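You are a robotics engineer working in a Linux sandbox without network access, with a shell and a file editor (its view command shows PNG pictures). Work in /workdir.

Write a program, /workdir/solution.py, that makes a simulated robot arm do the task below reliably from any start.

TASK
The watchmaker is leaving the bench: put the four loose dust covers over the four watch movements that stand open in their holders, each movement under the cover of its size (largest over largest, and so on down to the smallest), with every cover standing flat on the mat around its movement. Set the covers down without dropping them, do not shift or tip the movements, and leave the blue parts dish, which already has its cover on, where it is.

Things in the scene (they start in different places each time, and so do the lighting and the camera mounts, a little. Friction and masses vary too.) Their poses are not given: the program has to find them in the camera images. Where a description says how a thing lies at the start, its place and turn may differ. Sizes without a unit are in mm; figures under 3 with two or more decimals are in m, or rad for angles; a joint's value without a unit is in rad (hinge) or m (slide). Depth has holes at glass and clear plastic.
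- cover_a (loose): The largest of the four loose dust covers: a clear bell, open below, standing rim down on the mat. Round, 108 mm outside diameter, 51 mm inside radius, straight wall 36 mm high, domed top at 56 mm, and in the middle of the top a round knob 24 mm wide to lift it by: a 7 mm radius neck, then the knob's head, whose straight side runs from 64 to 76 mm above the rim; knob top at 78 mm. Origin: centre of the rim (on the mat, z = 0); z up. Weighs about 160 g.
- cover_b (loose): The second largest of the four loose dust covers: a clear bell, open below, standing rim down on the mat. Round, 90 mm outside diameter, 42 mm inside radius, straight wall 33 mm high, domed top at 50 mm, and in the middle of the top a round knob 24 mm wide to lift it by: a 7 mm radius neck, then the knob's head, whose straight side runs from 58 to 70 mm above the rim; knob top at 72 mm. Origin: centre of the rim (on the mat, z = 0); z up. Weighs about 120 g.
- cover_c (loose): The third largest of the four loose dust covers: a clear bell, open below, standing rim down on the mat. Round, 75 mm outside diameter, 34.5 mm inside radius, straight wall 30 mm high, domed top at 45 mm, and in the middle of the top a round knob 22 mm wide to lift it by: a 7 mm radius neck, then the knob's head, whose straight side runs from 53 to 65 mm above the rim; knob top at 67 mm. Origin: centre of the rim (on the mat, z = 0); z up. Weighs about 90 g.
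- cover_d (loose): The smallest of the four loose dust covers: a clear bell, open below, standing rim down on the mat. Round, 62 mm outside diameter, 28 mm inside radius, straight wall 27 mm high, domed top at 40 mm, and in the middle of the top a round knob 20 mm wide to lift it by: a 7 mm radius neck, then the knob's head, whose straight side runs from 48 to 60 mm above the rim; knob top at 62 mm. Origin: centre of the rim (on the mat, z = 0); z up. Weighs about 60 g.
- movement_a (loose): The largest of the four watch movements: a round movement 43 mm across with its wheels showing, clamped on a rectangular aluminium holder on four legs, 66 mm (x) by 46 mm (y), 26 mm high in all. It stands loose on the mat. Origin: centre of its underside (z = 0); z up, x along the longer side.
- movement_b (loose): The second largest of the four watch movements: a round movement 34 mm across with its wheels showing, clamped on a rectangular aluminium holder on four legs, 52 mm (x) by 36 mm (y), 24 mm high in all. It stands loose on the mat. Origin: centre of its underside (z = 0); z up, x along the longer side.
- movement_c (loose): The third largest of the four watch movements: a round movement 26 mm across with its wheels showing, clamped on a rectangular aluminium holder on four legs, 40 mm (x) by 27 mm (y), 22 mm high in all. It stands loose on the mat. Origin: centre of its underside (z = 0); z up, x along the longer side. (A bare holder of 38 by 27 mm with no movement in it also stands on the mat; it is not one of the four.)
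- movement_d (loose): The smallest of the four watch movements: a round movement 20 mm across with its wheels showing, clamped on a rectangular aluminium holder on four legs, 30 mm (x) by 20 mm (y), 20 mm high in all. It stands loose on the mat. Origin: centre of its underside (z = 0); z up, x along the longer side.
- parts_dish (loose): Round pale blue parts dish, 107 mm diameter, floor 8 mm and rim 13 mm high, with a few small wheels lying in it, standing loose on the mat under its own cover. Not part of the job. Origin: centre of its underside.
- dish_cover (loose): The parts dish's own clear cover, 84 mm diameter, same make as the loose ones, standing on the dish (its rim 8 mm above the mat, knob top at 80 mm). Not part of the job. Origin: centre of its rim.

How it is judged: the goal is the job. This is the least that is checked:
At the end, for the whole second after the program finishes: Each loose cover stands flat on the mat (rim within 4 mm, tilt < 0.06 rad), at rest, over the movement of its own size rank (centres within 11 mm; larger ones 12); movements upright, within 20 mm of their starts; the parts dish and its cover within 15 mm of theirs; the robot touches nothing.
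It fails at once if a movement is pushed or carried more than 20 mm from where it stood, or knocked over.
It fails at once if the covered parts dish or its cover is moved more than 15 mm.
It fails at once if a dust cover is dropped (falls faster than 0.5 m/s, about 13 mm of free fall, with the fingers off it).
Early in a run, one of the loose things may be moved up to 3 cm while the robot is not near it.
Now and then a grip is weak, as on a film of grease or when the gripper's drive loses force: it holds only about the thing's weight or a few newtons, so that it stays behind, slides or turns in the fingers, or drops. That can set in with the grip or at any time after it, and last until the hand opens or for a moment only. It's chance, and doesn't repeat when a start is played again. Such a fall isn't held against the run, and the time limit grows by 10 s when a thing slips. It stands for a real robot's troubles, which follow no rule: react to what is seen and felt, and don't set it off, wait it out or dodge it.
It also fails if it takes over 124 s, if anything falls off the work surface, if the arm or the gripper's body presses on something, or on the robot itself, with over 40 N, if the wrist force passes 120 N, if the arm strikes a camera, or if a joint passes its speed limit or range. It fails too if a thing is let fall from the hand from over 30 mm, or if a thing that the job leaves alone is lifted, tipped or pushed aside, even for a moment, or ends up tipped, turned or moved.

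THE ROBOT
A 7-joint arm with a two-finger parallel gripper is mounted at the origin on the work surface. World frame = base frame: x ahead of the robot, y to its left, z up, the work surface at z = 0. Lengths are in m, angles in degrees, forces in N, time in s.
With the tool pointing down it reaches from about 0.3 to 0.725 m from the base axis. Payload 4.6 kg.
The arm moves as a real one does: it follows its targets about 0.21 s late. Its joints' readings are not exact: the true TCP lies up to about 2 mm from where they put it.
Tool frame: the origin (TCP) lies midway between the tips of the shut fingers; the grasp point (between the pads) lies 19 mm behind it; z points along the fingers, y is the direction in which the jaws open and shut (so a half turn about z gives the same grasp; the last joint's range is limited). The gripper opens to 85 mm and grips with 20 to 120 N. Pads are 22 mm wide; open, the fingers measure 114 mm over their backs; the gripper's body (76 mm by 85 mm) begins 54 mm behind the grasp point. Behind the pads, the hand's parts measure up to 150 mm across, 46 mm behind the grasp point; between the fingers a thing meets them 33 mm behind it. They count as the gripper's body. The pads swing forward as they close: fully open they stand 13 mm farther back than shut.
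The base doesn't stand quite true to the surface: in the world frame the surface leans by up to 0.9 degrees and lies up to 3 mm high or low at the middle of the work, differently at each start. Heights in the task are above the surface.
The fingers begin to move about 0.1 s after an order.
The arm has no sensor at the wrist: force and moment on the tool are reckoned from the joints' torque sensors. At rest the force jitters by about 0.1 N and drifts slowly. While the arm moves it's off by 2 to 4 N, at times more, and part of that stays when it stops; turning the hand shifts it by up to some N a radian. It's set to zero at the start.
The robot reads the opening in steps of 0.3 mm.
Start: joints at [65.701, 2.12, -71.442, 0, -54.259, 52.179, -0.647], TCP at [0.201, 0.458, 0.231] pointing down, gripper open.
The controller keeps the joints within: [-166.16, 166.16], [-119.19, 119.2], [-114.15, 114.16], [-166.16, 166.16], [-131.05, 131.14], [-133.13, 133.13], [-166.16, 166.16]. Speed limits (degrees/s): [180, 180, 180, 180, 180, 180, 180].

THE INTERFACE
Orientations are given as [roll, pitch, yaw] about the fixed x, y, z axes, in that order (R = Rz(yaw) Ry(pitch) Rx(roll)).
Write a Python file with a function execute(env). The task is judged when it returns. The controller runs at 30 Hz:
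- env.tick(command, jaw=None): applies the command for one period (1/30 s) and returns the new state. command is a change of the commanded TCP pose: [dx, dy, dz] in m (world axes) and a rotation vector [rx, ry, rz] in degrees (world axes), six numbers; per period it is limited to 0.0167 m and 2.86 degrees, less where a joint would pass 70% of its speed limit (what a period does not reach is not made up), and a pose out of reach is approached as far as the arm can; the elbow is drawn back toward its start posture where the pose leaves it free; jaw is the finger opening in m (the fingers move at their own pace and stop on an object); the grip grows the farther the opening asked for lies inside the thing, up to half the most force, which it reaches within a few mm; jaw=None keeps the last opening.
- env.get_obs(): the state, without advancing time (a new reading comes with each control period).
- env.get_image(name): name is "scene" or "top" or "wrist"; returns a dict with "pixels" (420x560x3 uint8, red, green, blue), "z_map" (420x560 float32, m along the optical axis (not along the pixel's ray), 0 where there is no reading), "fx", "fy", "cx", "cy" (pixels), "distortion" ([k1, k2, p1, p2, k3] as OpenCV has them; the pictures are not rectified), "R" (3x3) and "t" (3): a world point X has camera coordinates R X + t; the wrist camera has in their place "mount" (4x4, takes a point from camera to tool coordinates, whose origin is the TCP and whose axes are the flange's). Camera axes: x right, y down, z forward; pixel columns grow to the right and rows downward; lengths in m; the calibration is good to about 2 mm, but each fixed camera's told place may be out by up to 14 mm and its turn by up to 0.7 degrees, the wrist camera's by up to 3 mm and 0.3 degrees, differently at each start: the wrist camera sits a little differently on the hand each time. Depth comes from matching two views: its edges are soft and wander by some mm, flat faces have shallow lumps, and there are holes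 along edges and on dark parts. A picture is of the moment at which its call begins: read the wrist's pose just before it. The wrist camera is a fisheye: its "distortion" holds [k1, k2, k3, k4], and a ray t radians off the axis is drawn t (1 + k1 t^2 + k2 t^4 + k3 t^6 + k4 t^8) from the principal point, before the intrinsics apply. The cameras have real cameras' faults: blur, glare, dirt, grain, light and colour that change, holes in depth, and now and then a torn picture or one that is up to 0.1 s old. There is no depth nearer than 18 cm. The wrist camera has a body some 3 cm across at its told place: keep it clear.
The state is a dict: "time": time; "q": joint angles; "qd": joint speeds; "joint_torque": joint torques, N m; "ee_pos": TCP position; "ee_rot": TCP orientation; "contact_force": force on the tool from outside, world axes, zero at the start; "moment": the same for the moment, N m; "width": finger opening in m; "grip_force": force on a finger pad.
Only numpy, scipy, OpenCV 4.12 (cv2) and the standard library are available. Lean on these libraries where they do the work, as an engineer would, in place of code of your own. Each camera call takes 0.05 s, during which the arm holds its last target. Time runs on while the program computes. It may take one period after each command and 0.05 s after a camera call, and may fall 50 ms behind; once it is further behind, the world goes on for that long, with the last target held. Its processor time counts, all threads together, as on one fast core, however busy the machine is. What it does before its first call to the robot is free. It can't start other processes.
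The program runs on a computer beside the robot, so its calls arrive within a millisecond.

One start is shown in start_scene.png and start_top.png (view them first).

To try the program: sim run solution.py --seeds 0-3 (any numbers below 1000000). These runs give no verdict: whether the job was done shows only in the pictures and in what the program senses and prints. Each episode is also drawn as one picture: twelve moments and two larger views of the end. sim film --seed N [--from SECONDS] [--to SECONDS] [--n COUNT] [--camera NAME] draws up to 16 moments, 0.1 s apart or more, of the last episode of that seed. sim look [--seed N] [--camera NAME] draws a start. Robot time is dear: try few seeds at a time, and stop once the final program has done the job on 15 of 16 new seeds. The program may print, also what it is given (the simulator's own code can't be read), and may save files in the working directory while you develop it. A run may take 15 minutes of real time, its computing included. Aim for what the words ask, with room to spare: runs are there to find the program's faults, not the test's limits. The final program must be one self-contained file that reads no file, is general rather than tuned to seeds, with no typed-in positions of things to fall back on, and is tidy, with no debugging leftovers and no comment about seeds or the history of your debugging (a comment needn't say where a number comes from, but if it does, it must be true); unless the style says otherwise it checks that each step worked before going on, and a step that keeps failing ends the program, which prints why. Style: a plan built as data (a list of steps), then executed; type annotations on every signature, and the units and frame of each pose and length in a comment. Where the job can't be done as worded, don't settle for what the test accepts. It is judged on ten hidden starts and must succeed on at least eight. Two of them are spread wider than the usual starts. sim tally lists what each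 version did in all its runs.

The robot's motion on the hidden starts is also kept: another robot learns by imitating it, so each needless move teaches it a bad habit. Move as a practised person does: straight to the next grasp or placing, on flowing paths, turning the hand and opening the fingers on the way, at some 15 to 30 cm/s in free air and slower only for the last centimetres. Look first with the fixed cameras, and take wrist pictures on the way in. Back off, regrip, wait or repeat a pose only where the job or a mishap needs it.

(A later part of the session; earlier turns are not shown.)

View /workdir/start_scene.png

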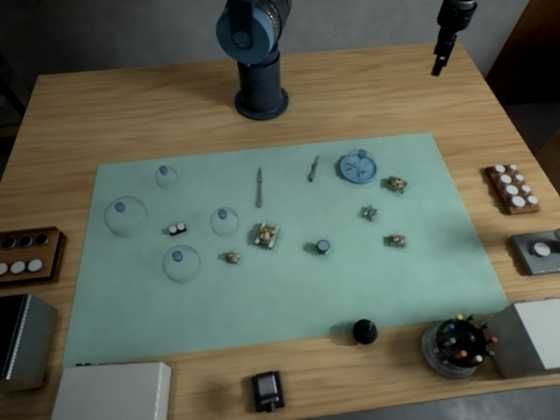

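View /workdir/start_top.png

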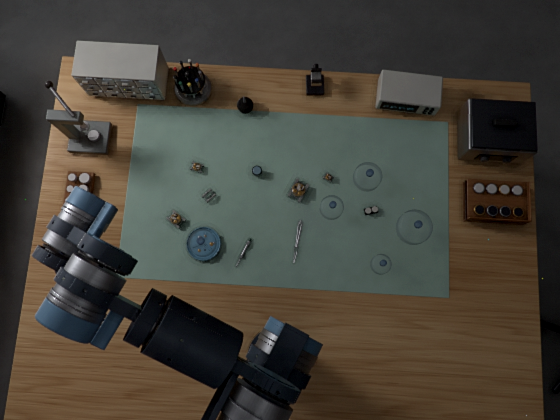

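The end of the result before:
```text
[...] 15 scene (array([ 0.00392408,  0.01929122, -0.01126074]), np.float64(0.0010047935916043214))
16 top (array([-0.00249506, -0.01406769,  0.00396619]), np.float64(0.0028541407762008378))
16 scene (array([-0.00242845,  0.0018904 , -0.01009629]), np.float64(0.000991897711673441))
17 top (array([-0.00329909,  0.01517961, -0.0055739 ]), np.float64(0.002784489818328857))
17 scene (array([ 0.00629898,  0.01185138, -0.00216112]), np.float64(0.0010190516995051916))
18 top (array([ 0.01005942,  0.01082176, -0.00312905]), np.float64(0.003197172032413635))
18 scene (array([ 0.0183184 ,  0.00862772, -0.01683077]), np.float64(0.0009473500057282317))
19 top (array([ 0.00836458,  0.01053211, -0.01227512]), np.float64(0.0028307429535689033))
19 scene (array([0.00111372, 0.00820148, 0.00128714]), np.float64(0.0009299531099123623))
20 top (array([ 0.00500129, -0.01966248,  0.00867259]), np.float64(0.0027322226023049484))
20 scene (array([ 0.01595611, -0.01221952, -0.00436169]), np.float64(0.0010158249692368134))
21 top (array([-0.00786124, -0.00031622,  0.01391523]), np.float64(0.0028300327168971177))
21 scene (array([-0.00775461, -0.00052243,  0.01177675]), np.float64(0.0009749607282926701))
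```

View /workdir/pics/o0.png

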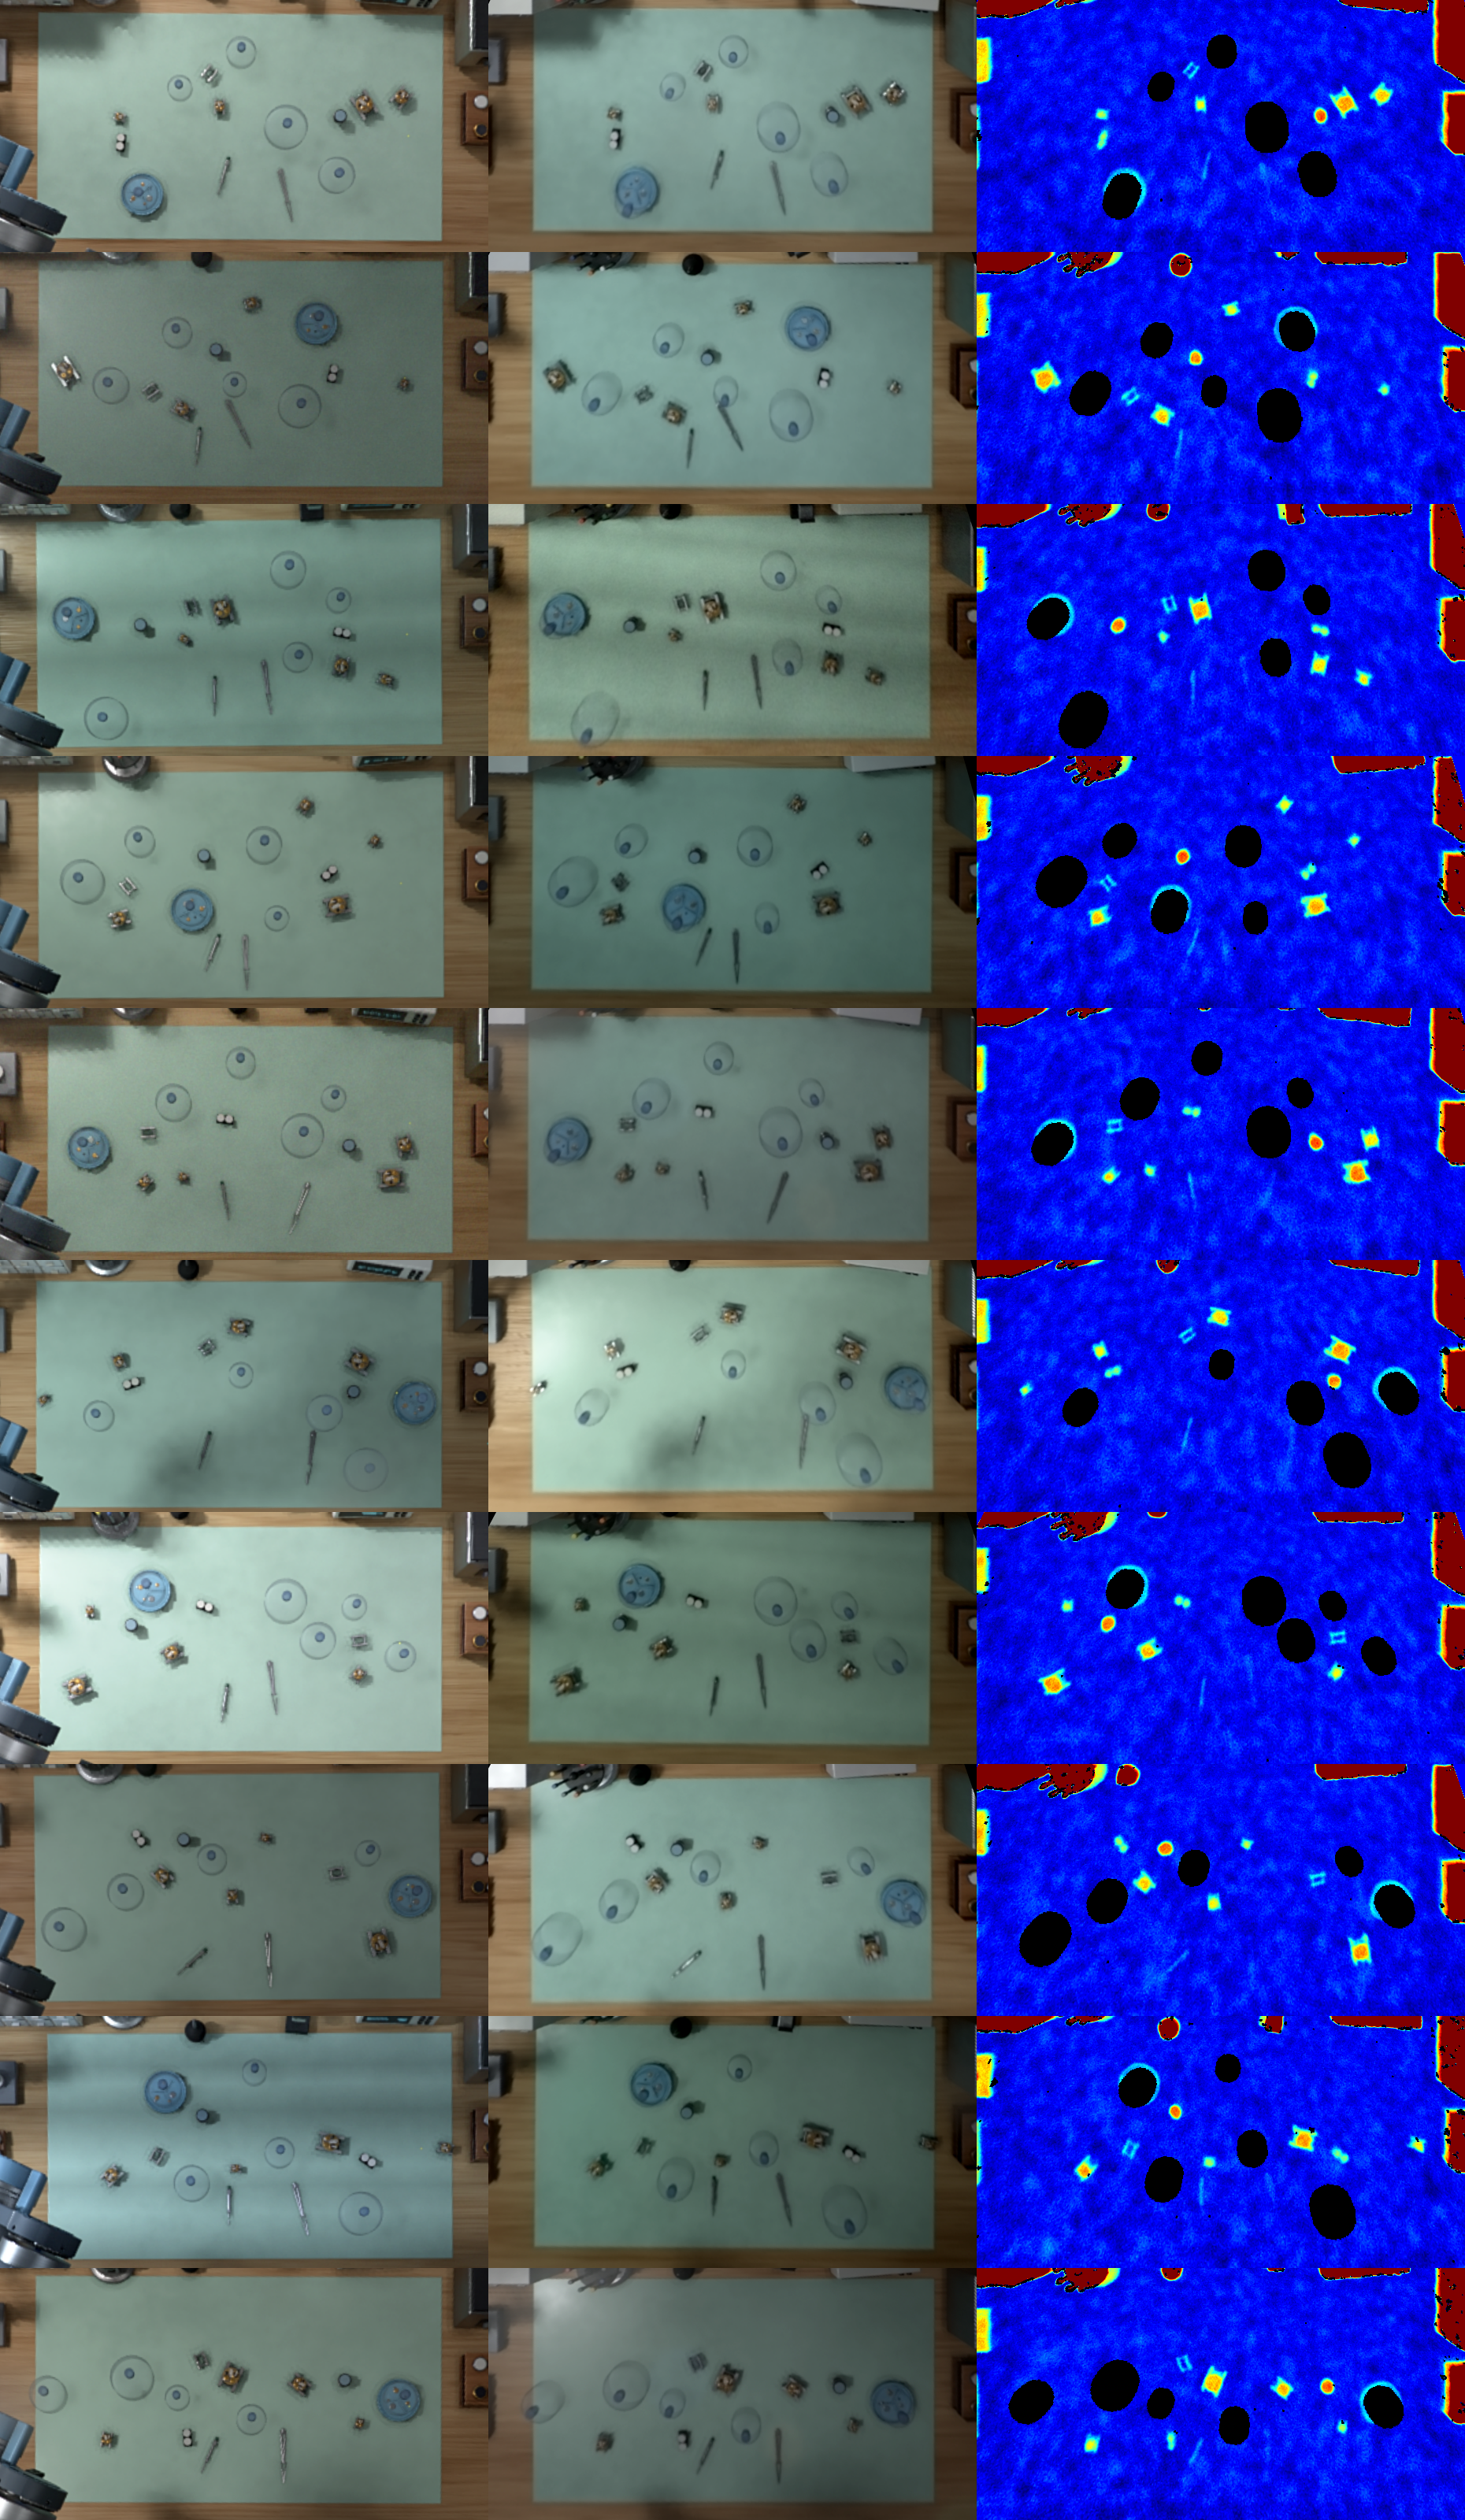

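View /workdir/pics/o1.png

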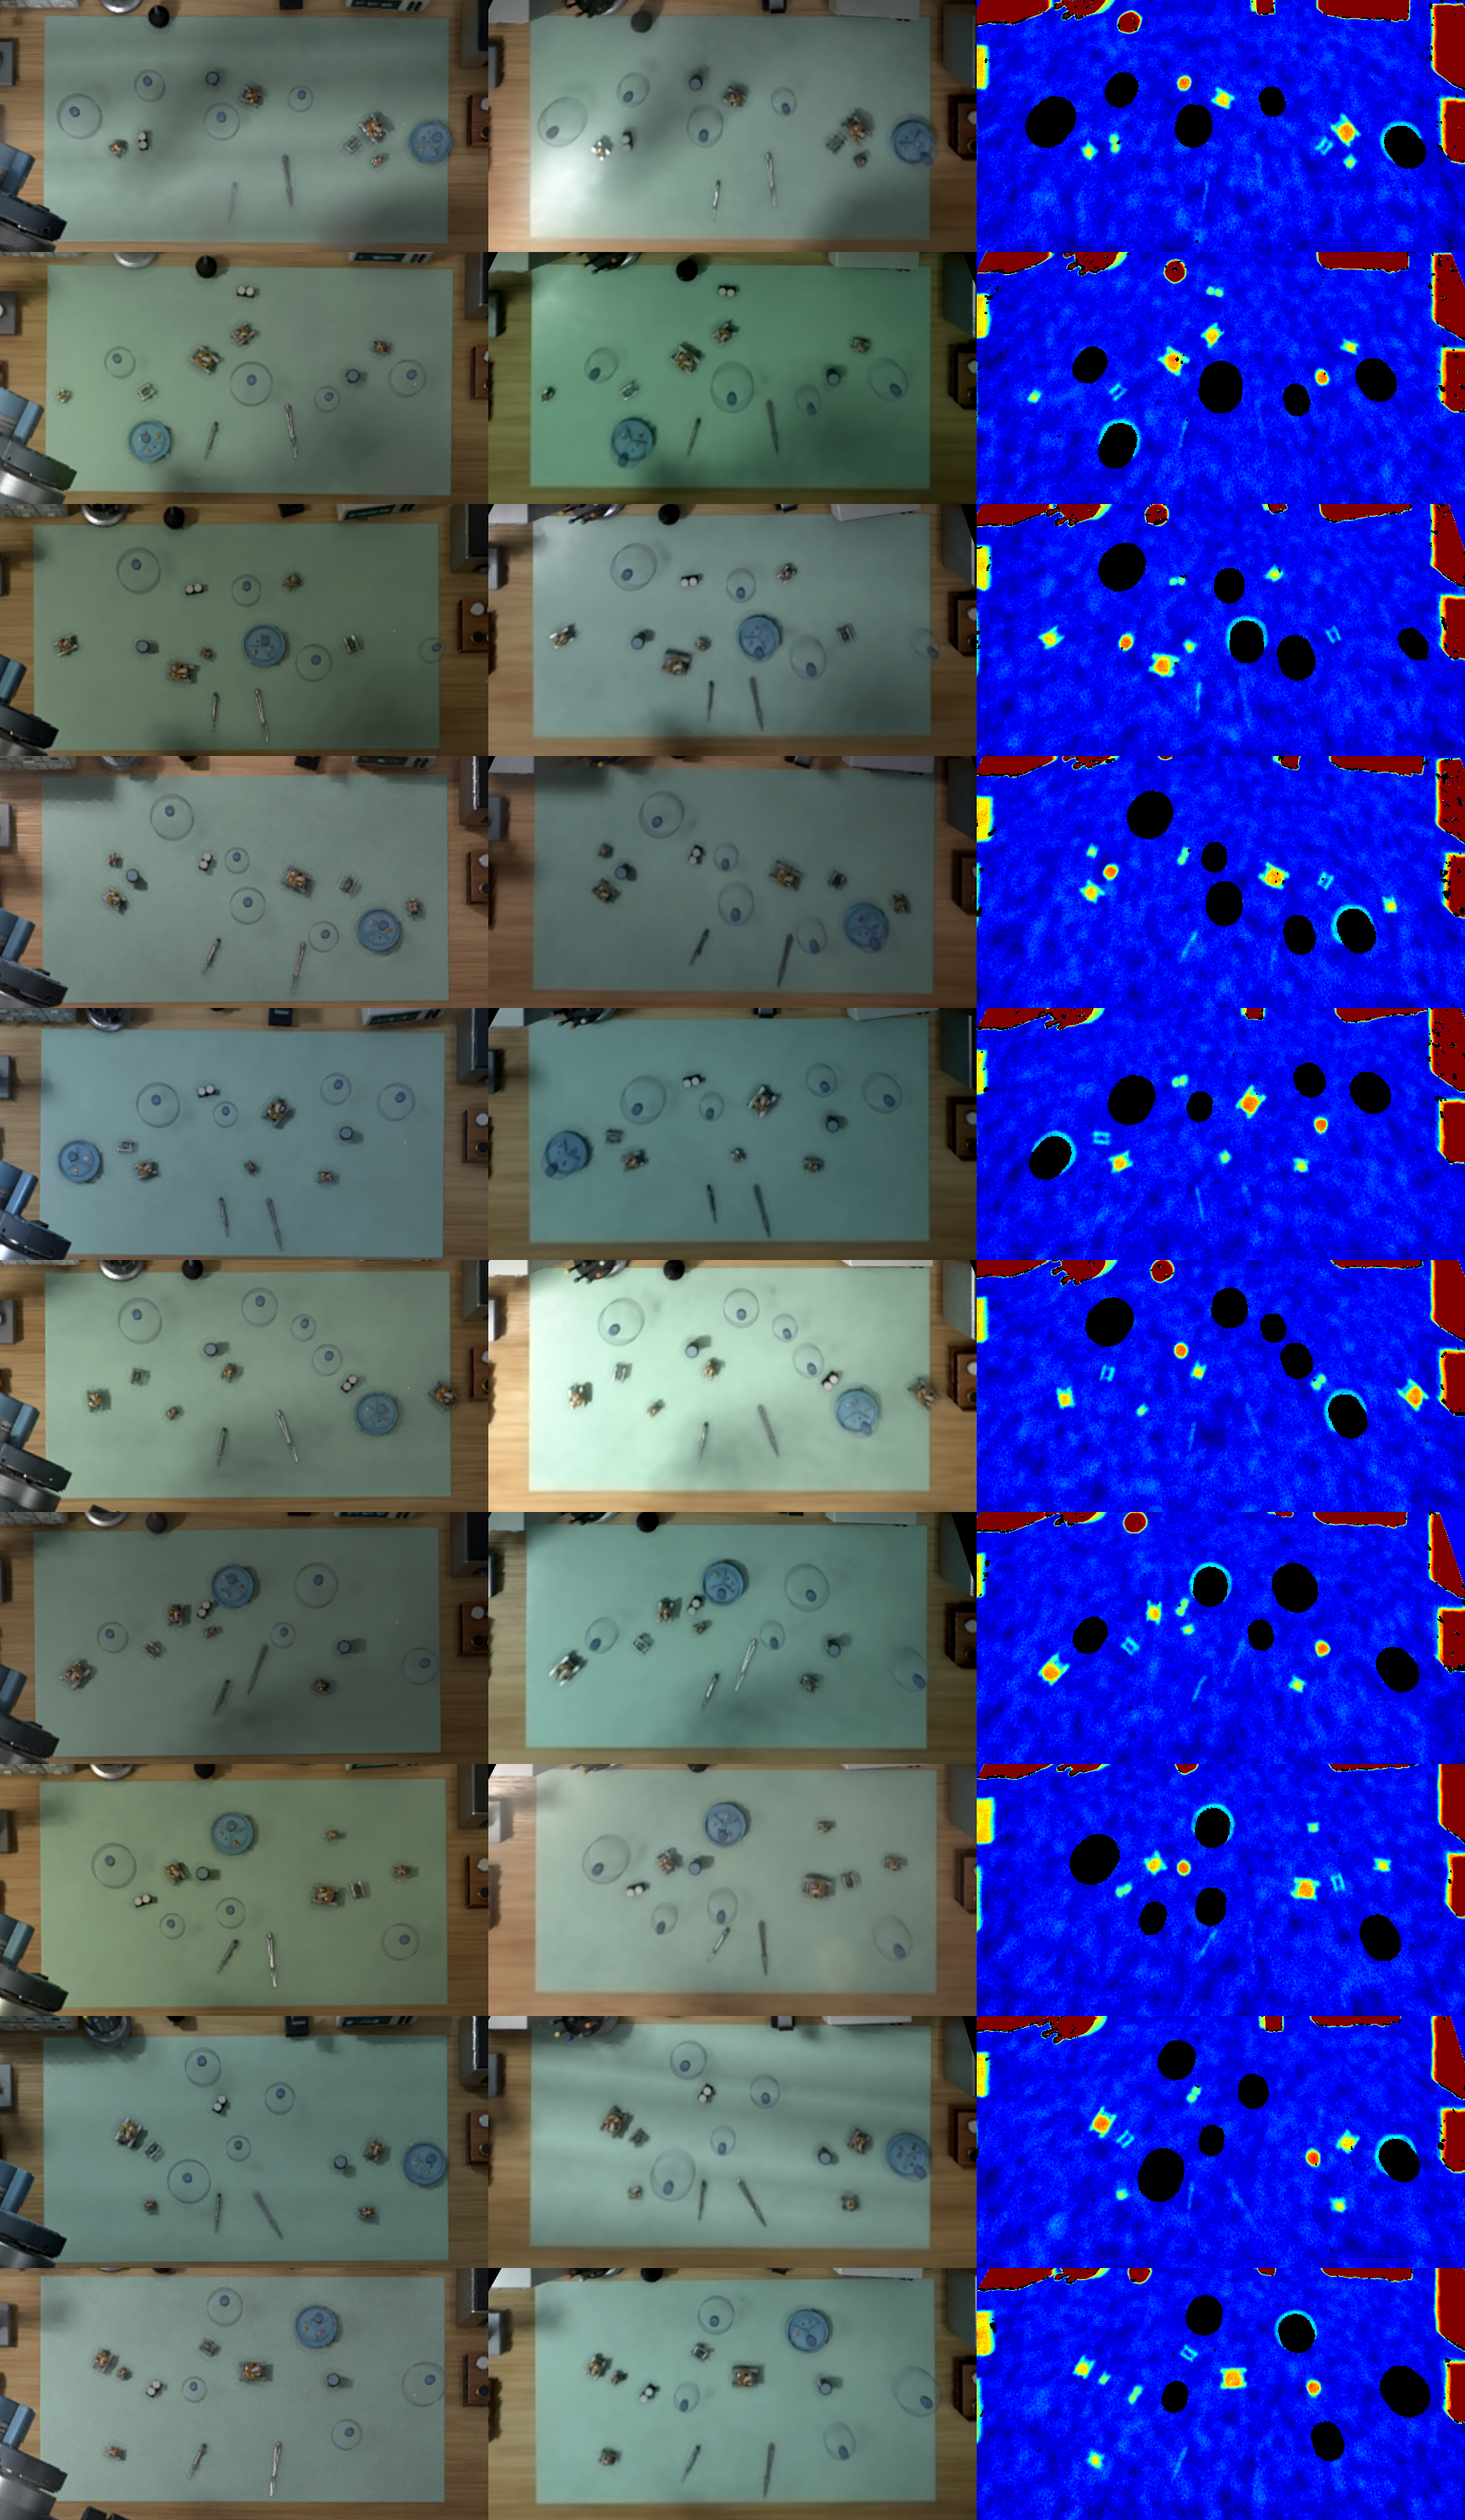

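```bash
cd /workdir; cat > per.py <<'E'
from __future__ import annotations

from dataclasses import dataclass, field
from itertools import permutations
from typing import Any, Callable, Optional

import cv2
import numpy as np
from scipy import ndimage, optimize
from scipy.spatial.transform import Rotation

Array = np.ndarray
cv2.setNumThreads(1)


@dataclass(frozen=True)
class Size:
    """A cover and its movement. Lengths in m, heights above the thing's underside."""
    name: str
    radius: float       # cover, outside
    wall: float         # top of the cover's straight wall
    dome: float         # top of the dome
    knob: float         # radius of the knob's head
    disc: float         # radius of the movement's brass disc
    height: float       # top of the movement

SIZES = (Size("a", 0.054, 0.036, 0.056, 0.012, 0.0215, 0.026),
         Size("b", 0.045, 0.033, 0.050, 0.012, 0.017, 0.024),
         Size("c", 0.0375, 0.030, 0.045, 0.011, 0.013, 0.022),
         Size("d", 0.031, 0.027, 0.040, 0.010, 0.010, 0.020))

def rings(profile):
    turn = np.linspace(0, 2 * np.pi, 32, endpoint=False)
    return np.vstack([np.c_[r * np.cos(turn), r * np.sin(turn), np.full(32, z)] for r, z in profile])

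def bell_shape(s):
    arc = np.linspace(0, 1.3, 5)
    return rings([(s.radius, 0.0)] + [(s.radius * np.cos(a), s.wall + (s.dome - s.wall) * np.sin(a)) for a in arc])
def knob_shape(s):
    return rings([(s.knob, s.dome + 0.008), (s.knob, s.dome + 0.020), (0.007, s.dome)])
def disc_shape(s):
    return rings([(s.disc, s.height - 0.003)])

class View:
    def __init__(self, frames, tool=None):
        f = frames[0]
        if len(frames) == 1:
            self.rgb, self.depth = f["pixels"], f["z_map"]
        else:
            self.rgb, self.depth = (np.maximum(np.minimum(a, b), np.minimum(np.maximum(a, b), c))
                                    for a, b, c in ([g[k] for g in frames] for k in ("pixels", "z_map")))
        self.K = np.array([[f["fx"], 0, f["cx"]], [0, f["fy"], f["cy"]], [0, 0, 1.0]])
        self.D = np.asarray(f["distortion"], float)
        self.lens = cv2 if tool is None else cv2.fisheye
        if tool is None:
            self.pose = np.linalg.inv(np.vstack([np.c_[f["R"], f["t"]], [0, 0, 0, 1]]))
        else:
            self.pose = tool @ f["mount"]
        self.holes = (self.depth == 0).astype(np.float32)

    def cloud(self, step):
        v, u = np.mgrid[0:self.depth.shape[0]:step, 0:self.depth.shape[1]:step].astype(np.float32)
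        rays = self.lens.undistortPoints(np.dstack([u, v]).reshape(-1, 1, 2), self.K, self.D).reshape(*u.shape, 2)
        points = np.dstack([rays, np.ones_like(u)]) * self.depth[::step, ::step, None]
        return points @ self.pose[:3, :3].T + self.pose[:3, 3]

    def level(self, plane):
        shear = np.eye(4)
        shear[2] -= [plane[0], plane[1], 0, plane[2]]
        self.pose = shear @ self.pose

    def flatten(self, image, grid, height):
        to_camera = np.linalg.inv(self.pose)[:3]
        x0, y0 = grid.origin
        lift = np.array([[0, grid.step, x0], [grid.step, 0, y0], [0, 0, height], [0, 0, 1]])
        maps = self.lens.initUndistortRectifyMap(self.K, self.D, np.linalg.inv(to_camera @ lift), np.eye(3),
                                                 grid.shape[::-1], cv2.CV_32FC1)
        return cv2.remap(image, *maps, cv2.INTER_LINEAR)

    def silhouette(self, points, height):
        eye = self.pose[:3, 3]
        return eye[:2] + (points[:, :2] - eye[:2]) * ((eye[2] - height) / (eye[2] - points[:, 2:]))

@dataclass(frozen=True)
class Grid:
    origin: Array
    step: float
    shape: tuple
    def xy(self, cell): return self.origin + self.step * np.asarray(cell)
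    def cell(self, xy): return tuple(np.clip(np.round((xy - self.origin) / self.step).astype(int), 0, np.array(self.shape) - 1))
    def distance(self, xy):
        i, j = np.ogrid[:self.shape[0], :self.shape[1]]
        c = (xy - self.origin) / self.step
        return np.hypot(i - c[0], j - c[1]) * self.step

BENCH = Grid(np.array([0.14, -0.68]), 0.002, (350, 680))

def fit_plane(points):
    points = points[np.abs(points[:, 2]) < 0.05]
    basis = np.c_[points[:, :2], np.ones(len(points))]
    keep = np.ones(len(points), bool)
    for _ in range(5):
        plane = np.linalg.lstsq(basis[keep], points[keep, 2], rcond=None)[0]
        miss = np.abs(basis @ plane - points[:, 2])
        keep = miss <= 3 * np.median(miss)
    return plane

def chroma(rgb, weights):
    return np.log(rgb.astype(np.float32) + 10) @ np.float32(weights)
BLUE=(-0.4,-0.6,1); BRASS=(1,0,-1)

def disc_mean(image, radius):
    n = int(radius / BENCH.step)
    k = cv2.getStructuringElement(cv2.MORPH_ELLIPSE, (2 * n + 1, 2 * n + 1)).astype(np.float32)
    return cv2.filter2D(image.astype(np.float32), -1, k / k.sum())

def peaks(score, least, apart, most):
    score = score.copy(); found = []
    while len(found) < most and score.max() > least:
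        xy = BENCH.xy(np.unravel_index(score.argmax(), score.shape))
        found.append(xy); score[BENCH.distance(xy) < apart] = least
    return found

def match(view, feature, shape, guess, reach, step, band):
    height = shape[:, 2].mean()
    outline = view.silhouette(shape + [*guess, 0], height) - guess
    half = int((np.abs(outline).max() + band) / step) + 2
    mask = np.zeros((2 * half + 1,) * 2, np.uint8)
    hull = cv2.convexHull(np.round((outline[:, ::-1] / step + half) * 16).astype(np.int32))
    cv2.fillConvexPoly(mask, hull, 1, shift=4)
    inner = mask * (cv2.distanceTransform(mask, cv2.DIST_L2, 5) <= band / step)
    outer = (1 - mask) * (cv2.distanceTransform(1 - mask, cv2.DIST_L2, 5) <= band / step)
    kernel = (inner / inner.sum() - outer / outer.sum()).astype(np.float32)
    n = int(reach / step)
    grid = Grid(guess - (half + n) * step, step, (2 * (half + n) + 1,) * 2)
    score = cv2.matchTemplate(feature(grid, height), kernel, cv2.TM_CCORR)
    cell = np.array(np.unravel_index(score.argmax(), score.shape))
    return guess + (cell - n) * step, float(score.max())

def align(views):
    maps = []
    for v in views:
        rgb = v.flatten(v.rgb, BENCH, 0.015)
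        diff = np.log(rgb + np.float32(10)) - np.log(cv2.medianBlur(rgb, 61) + np.float32(10))
        maps.append(cv2.GaussianBlur(np.minimum(np.abs(diff).mean(2), 0.4), (0, 0), 1.5)[50:-50, 70:-70])
    m = 30
    score = cv2.matchTemplate(maps[1], maps[0][m:-m, m:-m], cv2.TM_CCOEFF_NORMED)
    shift = (np.array(np.unravel_index(score.argmax(), score.shape)) - m) * BENCH.step
    views[0].pose[:2, 3] += shift / 2
    views[1].pose[:2, 3] -= shift / 2
    return shift, score.max()

def survey(views, dbg):
    for v in views:
        p = v.cloud(4).reshape(-1, 3)
        v.level(fit_plane(p[(np.abs(p[:, 0] - 0.5) < 0.25) & (np.abs(p[:, 1]) < 0.5)]))
    dbg['al']=align(views)
    total = weight = brass = blue = 0
    for v, trust in zip(views, (1.0, 0.05)):
        valid = v.flatten(np.float32(v.depth > 0), BENCH, 0.015)
        total += trust * v.flatten(np.float32(v.cloud(1)[..., 2]) * (v.depth > 0), BENCH, 0.015)
        weight += trust * valid
        rgb = v.flatten(v.rgb, BENCH, 0.02)
        b = chroma(rgb, BRASS); brass += (b - np.median(b[::4,::4])) / 2
        b = chroma(rgb, BLUE); blue += (b - np.median(b[::4,::4])) / 2
        if trust == 1: total0,weight0=total.copy(),weight.copy()
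    height = cv2.blur(total,(3,3)) / (cv2.blur(weight,(3,3)) + 1e-3)
    reach = BENCH.distance(np.zeros(2))
    large = cv2.morphologyEx(np.uint8(height > 0.008), cv2.MORPH_OPEN, np.ones((30, 30), np.uint8))
    free = (reach > 0.25) & (reach < 0.78) & (cv2.dilate(large, np.ones((15, 15), np.uint8)) == 0)
    dish = peaks(disc_mean(blue, 0.05) * free, 0.05, 0.1, 1)[0]
    free &= BENCH.distance(dish) > 0.06
    sc = disc_mean(np.clip(height / 0.012, 0, 1) * np.clip(brass,0,1), 0.010) * free
    spots = peaks(sc, 0.02, 0.04, 6)
    bulk = disc_mean(np.clip(height, 0, 0.03), 0.024)
    dbg['ms']=[round(float(sc[BENCH.cell(p)]),2) for p in spots]
    spots=spots[:4]
    spots=[peaks(bulk*(BENCH.distance(p)<0.012),0,1,1)[0] for p in spots]
    mov = sorted(spots, key=lambda p: -bulk[BENCH.cell(p)])
    dbg['bulk']=[round(float(bulk[BENCH.cell(p)])*1000,1) for p in mov]
    cands = []
    for v in views:
        hole = v.flatten(v.holes, BENCH, 0.025) > 0.5
        depth = cv2.distanceTransform(np.uint8(hole), cv2.DIST_L2, 5) * BENCH.step
        cands += [p for p in peaks(depth * free, 0.02, 0.055, 10) if all(np.hypot(*(p - q)) > 0.025 for q in cands)]
    table = np.zeros((4, len(cands))); where = np.zeros((4, len(cands), 2)); kn=table.copy()
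    for i, s in enumerate(SIZES):
        for j, p in enumerate(cands):
            fits = [match(v, lambda g, h: v.flatten(v.holes, g, h), bell_shape(s), p, 0.016, 0.002, 0.006) for v in views]
            where[i, j] = max(fits, key=lambda f: f[1])[0]
            kn[i,j] = np.mean([match(v, lambda g, h: chroma(v.flatten(v.rgb, g, h), BLUE), knob_shape(s), where[i, j], 0.010, 0.002, 0.008)[1] for v in views])
            table[i, j] = np.mean([f[1] for f in fits])
    r, c = optimize.linear_sum_assignment(table+kn*2, maximize=True)
    dbg['cs']=table[r,c].round(2);dbg['kn']=kn[r,c].round(2);t=table.copy();t[r,c]=0;dbg['2nd']=t.max().round(2);dbg['n']=len(cands)
    dbg['height']=height
    return where[r, c], np.array(mov), dish
E
cat > t1.py <<'E'
import pickle,time,sys
from per import *
T=[]
for s in range(40):
    d=pickle.load(open(f'data/s{s}.pkl','rb'));dbg={}
    t=time.process_time();V=[View(d['scene']),View(d['top'])];c,m,dish=survey(V,dbg);t=time.process_time()-t
    h=dbg.pop('height')
    pair=min(np.hypot(*(m[i]-m[j]))-SIZES[i].radius-SIZES[j].radius for i in range(4) for j in range(i))
    ob=(h>.007)&(h>.5*ndimage.maximum_filter(h,7))
    for i in range(4): ob&=BENCH.distance(m[i])>SIZES[i].radius-.006
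    gap=min((BENCH.distance(m[i])[ob].min()-SIZES[i].radius) for i in range(4))
    lc=min(np.hypot(*(m[i]-c[j]))-SIZES[i].radius-SIZES[j].radius for i in range(4) for j in range(4) if i!=j)
    r=np.hypot(*np.vstack([c,m]).T)
    print(s,'%.2fs'%t,dbg['al'][0],'%.2f'%dbg.pop('al')[1],*dbg.values(),'pair %.0f clut %.0f loose %.0f r %.2f %.2f'%(pair*1e3,gap*1e3,lc*1e3,r.min(),r.max()))
    im=V[1].flatten(V[1].rgb,BENCH,.02)[...,::-1].copy();im[ob]=(0,0,255)
    for i in range(4):
        for p,col in((c[i],(255,0,0)),(m[i],(0,255,255))):
            q=BENCH.cell(p)[::-1];cv2.circle(im,tuple(map(int,q)),int(SIZES[i].radius/.002),col,1)
    cv2.putText(im,str(s),(60,40),0,1,(255,255,255),2);T.append(im[30:320,40:640])
for g in range(2):
    t=T[g*21:g*21+21]
    while len(t)%3:t.append(t[0]*0)
    cv2.imwrite(f'pics/o{g}.png',np.vstack([np.hstack(t[i:i+3]) for i in range(0,len(t),3)]))
E
OMP_NUM_THREADS=1 OPENBLAS_NUM_THREADS=1 python3 t1.py
```

View /workdir/pics/o1.png

```text
0 0.22s [ 0.004 -0.002] 0.83 [0.56, 0.45, 0.36, 0.35, 0.34, 0.33] [24.8, 24.1, 20.3, 13.8] [0.7  0.74 0.73 0.74] [0.06 0.1  0.08 0.12] 0.35 5 pair -37 clut -6 loose 98 r 0.38 0.67
1 0.22s [-0.03   0.024] 0.85 [0.55, 0.53, 0.44, 0.41, 0.38, 0.28] [24.5, 19.1, 18.3, 12.7] [0.7  0.72 0.71 0.74] [0.13 0.19 0.11 0.12] 0.33 7 pair -43 clut -6 loose 59 r 0.38 0.71
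2 0.20s [ 0.006 -0.008] 0.85 [0.63, 0.48, 0.45, 0.44, 0.41, 0.39] [25.1, 19.4, 13.3, 7.6] [0.73 0.7  0.71 0.72] [0.18 0.14 0.11 0.1 ] 0.34 5 pair 198 clut -6 loose 34 r 0.37 0.68
3 0.19s [-0.01  -0.014] 0.88 [0.48, 0.45, 0.39, 0.38, 0.37, 0.36] [27.5, 27.4, 27.3, 13.7] [0.69 0.75 0.75 0.74] [0.14 0.19 0.09 0.11] 0.33 5 pair -70 clut -6 loose 111 r 0.34 0.64
4 0.16s [-0.012  0.   ] 0.80 [0.64, 0.5, 0.45, 0.43, 0.43, 0.34] [24.2, 17.9, 13.6, 12.7] [0.75 0.73 0.71 0.72] [0.09 0.13 0.13 0.13] 0.32 4 pair -35 clut -6 loose 62 r 0.38 0.69
5 0.21s [-0.014  0.006] 0.80 [0.62, 0.37, 0.37, 0.37, 0.32, 0.24] [27.0, 19.3, 12.8, 8.0] [0.7  0.73 0.69 0.72] [0.09 0.12 0.12 0.13] 0.33 7 pair 57 clut -6 loose 39 r 0.43 0.65
6 0.19s [-0.02  -0.008] 0.82 [0.5, 0.44, 0.39, 0.26, 0.23, 0.19] [20.2, 12.3, 8.5, 5.9] [0.73 0.75 0.74 0.73] [0.12 0.13 0.13 0.1 ] 0.33 4 pair 136 clut 16 loose 35 r 0.42 0.69
7 0.19s [ 0.   -0.01] 0.81 [0.54, 0.48, 0.47, 0.4, 0.39, 0.32] [27.1, 23.4, 21.6, 14.8] [0.73 0.71 0.73 0.74] [0.13 0.12 0.12 0.13] 0.34 4 pair -37 clut -6 loose 36 r 0.39 0.67
8 0.19s [-0.022 -0.004] 0.83 [0.54, 0.51, 0.46, 0.44, 0.42, 0.3] [28.1, 25.3, 18.3, 16.0] [0.75 0.74 0.74 0.74] [0.13 0.13 0.13 0.13] 0.33 4 pair -76 clut -6 loose 46 r 0.39 0.71
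9 0.26s [ 0.01  -0.004] 0.82 [0.53, 0.4, 0.39, 0.34, 0.34, 0.31] [26.6, 18.9, 12.5, 8.0] [0.69 0.53 0.6  0.54] [0.12 0.08 0.1  0.1 ] 0.34 12 pair 237 clut -6 loose 84 r 0.38 0.71
10 0.19s [-0.016 -0.008] 0.85 [0.6, 0.47, 0.4, 0.38, 0.24, 0.22] [19.9, 18.4, 14.4, 8.4] [0.72 0.69 0.72 0.73] [0.14 0.19 0.13 0.12] 0.33 5 pair 63 clut 7 loose 179 r 0.43 0.68
11 0.22s [-0.022  0.008] 0.78 [0.5, 0.43, 0.41, 0.39, 0.38, 0.37] [25.8, 22.2, 20.1, 13.7] [0.7  0.66 0.59 0.76] [0.09 0.1  0.09 0.1 ] 0.31 10 pair 38 clut -6 loose 75 r 0.38 0.67
12 0.19s [-0.012  0.012] 0.84 [0.58, 0.53, 0.36, 0.33, 0.29, 0.23] [18.9, 17.8, 14.7, 7.3] [0.73 0.73 0.74 0.74] [0.12 0.12 0.11 0.09] 0.33 4 pair 5 clut -6 loose 74 r 0.44 0.70
13 0.18s [0.01  0.006] 0.81 [0.47, 0.42, 0.38, 0.34, 0.19, 0.16] [23.7, 20.1, 14.6, 8.3] [0.73 0.72 0.72 0.74] [0.12 0.1  0.1  0.11] 0.34 4 pair 232 clut -6 loose 76 r 0.43 0.68
14 0.20s [-0.01   0.004] 0.83 [0.58, 0.44, 0.4, 0.29, 0.28, 0.24] [19.2, 13.8, 13.0, 8.9] [0.67 0.73 0.73 0.73] [0.13 0.12 0.11 0.12] 0.33 5 pair 50 clut -6 loose 32 r 0.39 0.66
15 0.19s [-0.01   0.004] 0.78 [0.57, 0.49, 0.46, 0.37, 0.37, 0.32] [25.7, 18.6, 14.0, 8.3] [0.73 0.72 0.71 0.73] [0.13 0.13 0.12 0.12] 0.33 5 pair 179 clut -6 loose 40 r 0.40 0.71
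16 0.19s [-0.022 -0.026] 0.83 [0.54, 0.51, 0.36, 0.35, 0.33, 0.32] [28.2, 19.8, 13.5, 9.0] [0.73 0.71 0.71 0.73] [0.12 0.11 0.1  0.11] 0.32 4 pair 6 clut -6 loose 135 r 0.47 0.68
17 0.19s [-0.034  0.01 ] 0.81 [0.6, 0.49, 0.35, 0.28, 0.17, 0.12] [20.1, 14.8, 14.3, 8.5] [0.73 0.74 0.74 0.75] [0.08 0.13 0.09 0.11] 0.33 5 pair 230 clut -5 loose 54 r 0.43 0.66
18 0.22s [-0.014  0.002] 0.83 [0.85, 0.49, 0.46, 0.36, 0.35, 0.34] [29.3, 18.5, 15.2, 8.5] [0.65 0.68 0.65 0.57] [0.12 0.12 0.1  0.12] 0.33 10 pair 169 clut -6 loose 47 r 0.50 0.79
19 0.20s [0.012 0.012] 0.81 [0.51, 0.41, 0.4, 0.39, 0.3, 0.29] [24.5, 17.9, 13.9, 9.3] [0.7  0.75 0.74 0.74] [0.11 0.11 0.12 0.13] 0.33 5 pair 114 clut -6 loose 21 r 0.40 0.66
20 0.20s [-0.02 -0.01] 0.77 [0.62, 0.44, 0.41, 0.38, 0.38, 0.34] [26.8, 19.2, 14.6, 8.7] [0.6  0.73 0.74 0.75] [0.11 0.13 0.13 0.13] 0.34 5 pair 186 clut -6 loose 52 r 0.35 0.70
21 0.19s [0.006 0.016] 0.85 [0.78, 0.55, 0.46, 0.42, 0.36, 0.3] [29.8, 20.3, 19.3, 13.5] [0.74 0.73 0.74 0.73] [0.1  0.09 0.11 0.11] 0.34 4 pair 110 clut -6 loose 75 r 0.41 0.75
22 0.19s [ 0.    -0.014] 0.77 [0.56, 0.55, 0.34, 0.27, 0.24, 0.22] [19.6, 18.4, 13.5, 7.8] [0.72 0.72 0.74 0.72] [0.1  0.12 0.11 0.12] 0.35 5 pair 219 clut -6 loose 18 r 0.39 0.66
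23 0.19s [-0.004 -0.018] 0.80 [0.57, 0.5, 0.47, 0.46, 0.41, 0.36] [24.5, 24.1, 19.6, 13.6] [0.74 0.75 0.73 0.74] [0.13 0.14 0.09 0.12] 0.35 4 pair -60 clut -6 loose 45 r 0.37 0.64
24 0.17s [-0.024  0.016] 0.84 [0.59, 0.46, 0.42, 0.39, 0.33, 0.31] [20.7, 19.5, 13.3, 8.3] [0.71 0.72 0.74 0.72] [0.12 0.14 0.12 0.18] 0.34 4 pair 213 clut -6 loose 51 r 0.38 0.70
25 0.17s [-0.016 -0.002] 0.80 [0.58, 0.48, 0.46, 0.4, 0.33, 0.28] [23.2, 19.1, 13.9, 10.4] [0.71 0.72 0.71 0.73] [0.13 0.13 0.1  0.12] 0.33 4 pair 261 clut -6 loose 78 r 0.41 0.74
26 0.19s [-0.026 -0.004] 0.79 [0.6, 0.44, 0.41, 0.4, 0.27, 0.14] [20.8, 14.1, 11.2, 8.0] [0.72 0.73 0.72 0.72] [0.14 0.16 0.15 0.14] 0.34 4 pair 120 clut 13 loose 43 r 0.41 0.71
27 0.18s [-0.01  -0.018] 0.85 [0.57, 0.44, 0.33, 0.33, 0.31, 0.26] [19.4, 14.2, 13.0, 8.6] [0.75 0.75 0.73 0.73] [0.11 0.12 0.1  0.11] 0.34 4 pair -81 clut 3 loose 105 r 0.53 0.71
28 0.19s [-0.01   0.002] 0.82 [0.46, 0.43, 0.43, 0.34, 0.34, 0.3] [21.7, 18.9, 13.4, 12.9] [0.74 0.69 0.74 0.74] [0.13 0.11 0.12 0.12] 0.33 4 pair 199 clut -6 loose 52 r 0.39 0.79
29 0.18s [-0.024  0.008] 0.81 [0.55, 0.35, 0.35, 0.33, 0.29, 0.25] [19.2, 17.2, 13.7, 9.0] [0.73 0.73 0.73 0.72] [0.1  0.09 0.1  0.09] 0.34 4 pair 119 clut -6 loose 59 r 0.37 0.69
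30 0.19s [-0.028 -0.012] 0.82 [0.49, 0.42, 0.4, 0.35, 0.33, 0.33] [28.3, 26.7, 18.4, 14.1] [0.75 0.72 0.75 0.76] [0.12 0.13 0.13 0.12] 0.33 4 pair 271 clut -6 loose 111 r 0.37 0.74
31 0.17s [0.012 0.01 ] 0.86 [0.59, 0.47, 0.38, 0.38, 0.35, 0.32] [25.7, 22.0, 20.6, 12.5] [0.73 0.74 0.73 0.72] [0.15 0.13 0.13 0.11] 0.33 4 pair -57 clut -6 loose 89 r 0.39 0.71
32 0.15s [-0.004  0.026] 0.79 [0.5, 0.37, 0.35, 0.35, 0.34, 0.34] [26.3, 22.0, 17.8, 14.2] [0.75 0.71 0.75 0.72] [0.12 0.13 0.12 0.1 ] 0.34 4 pair 193 clut -6 loose 52 r 0.40 0.72
33 0.16s [-0.012  0.   ] 0.82 [0.56, 0.46, 0.37, 0.3, 0.26, 0.17] [19.0, 13.7, 13.3, 8.7] [0.71 0.73 0.72 0.72] [0.13 0.14 0.12 0.13] 0.33 4 pair 230 clut 11 loose 42 r 0.42 0.68
34 0.16s [-0.014 -0.01 ] 0.84 [0.8, 0.7, 0.6, 0.44, 0.44, 0.35] [28.3, 24.5, 20.0, 15.5] [0.71 0.67 0.73 0.73] [0.13 0.12 0.1  0.11] 0.33 4 pair 105 clut -6 loose 239 r 0.41 0.76
35 0.15s [-0.012  0.014] 0.83 [0.6, 0.51, 0.35, 0.34, 0.32, 0.31] [26.1, 19.5, 13.7, 8.5] [0.72 0.74 0.73 0.74] [0.11 0.14 0.12 0.11] 0.33 4 pair 22 clut -6 loose 124 r 0.47 0.61
36 0.16s [-0.01  -0.018] 0.80 [0.47, 0.44, 0.35, 0.34, 0.25, 0.2] [20.7, 14.0, 12.2, 8.3] [0.72 0.75 0.73 0.71] [0.11 0.11 0.11 0.11] 0.33 5 pair 211 clut -6 loose 48 r 0.41 0.70
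37 0.22s [-0.012 -0.004] 0.78 [0.58, 0.53, 0.51, 0.45, 0.43, 0.36] [26.6, 20.8, 19.3, 14.5] [0.74 0.73 0.63 0.74] [0.12 0.11 0.07 0.1 ] 0.33 8 pair -44 clut -6 loose 94 r 0.30 0.71
38 0.20s [0.01  0.022] 0.82 [0.48, 0.44, 0.43, 0.35, 0.35, 0.28] [25.3, 24.5, 20.7, 14.6] [0.63 0.72 0.73 0.72] [0.15 0.12 0.1  0.12] 0.33 6 pair -66 clut -6 loose 158 r 0.42 0.71
39 0.18s [-0.022 -0.01 ] 0.78 [0.48, 0.42, 0.36, 0.34, 0.34, 0.32] [25.4, 24.3, 20.6, 14.3] [0.71 0.74 0.72 0.75] [0.13 0.13 0.13 0.09] 0.34 4 pair 241 clut -6 loose 54 r 0.38 0.72
```

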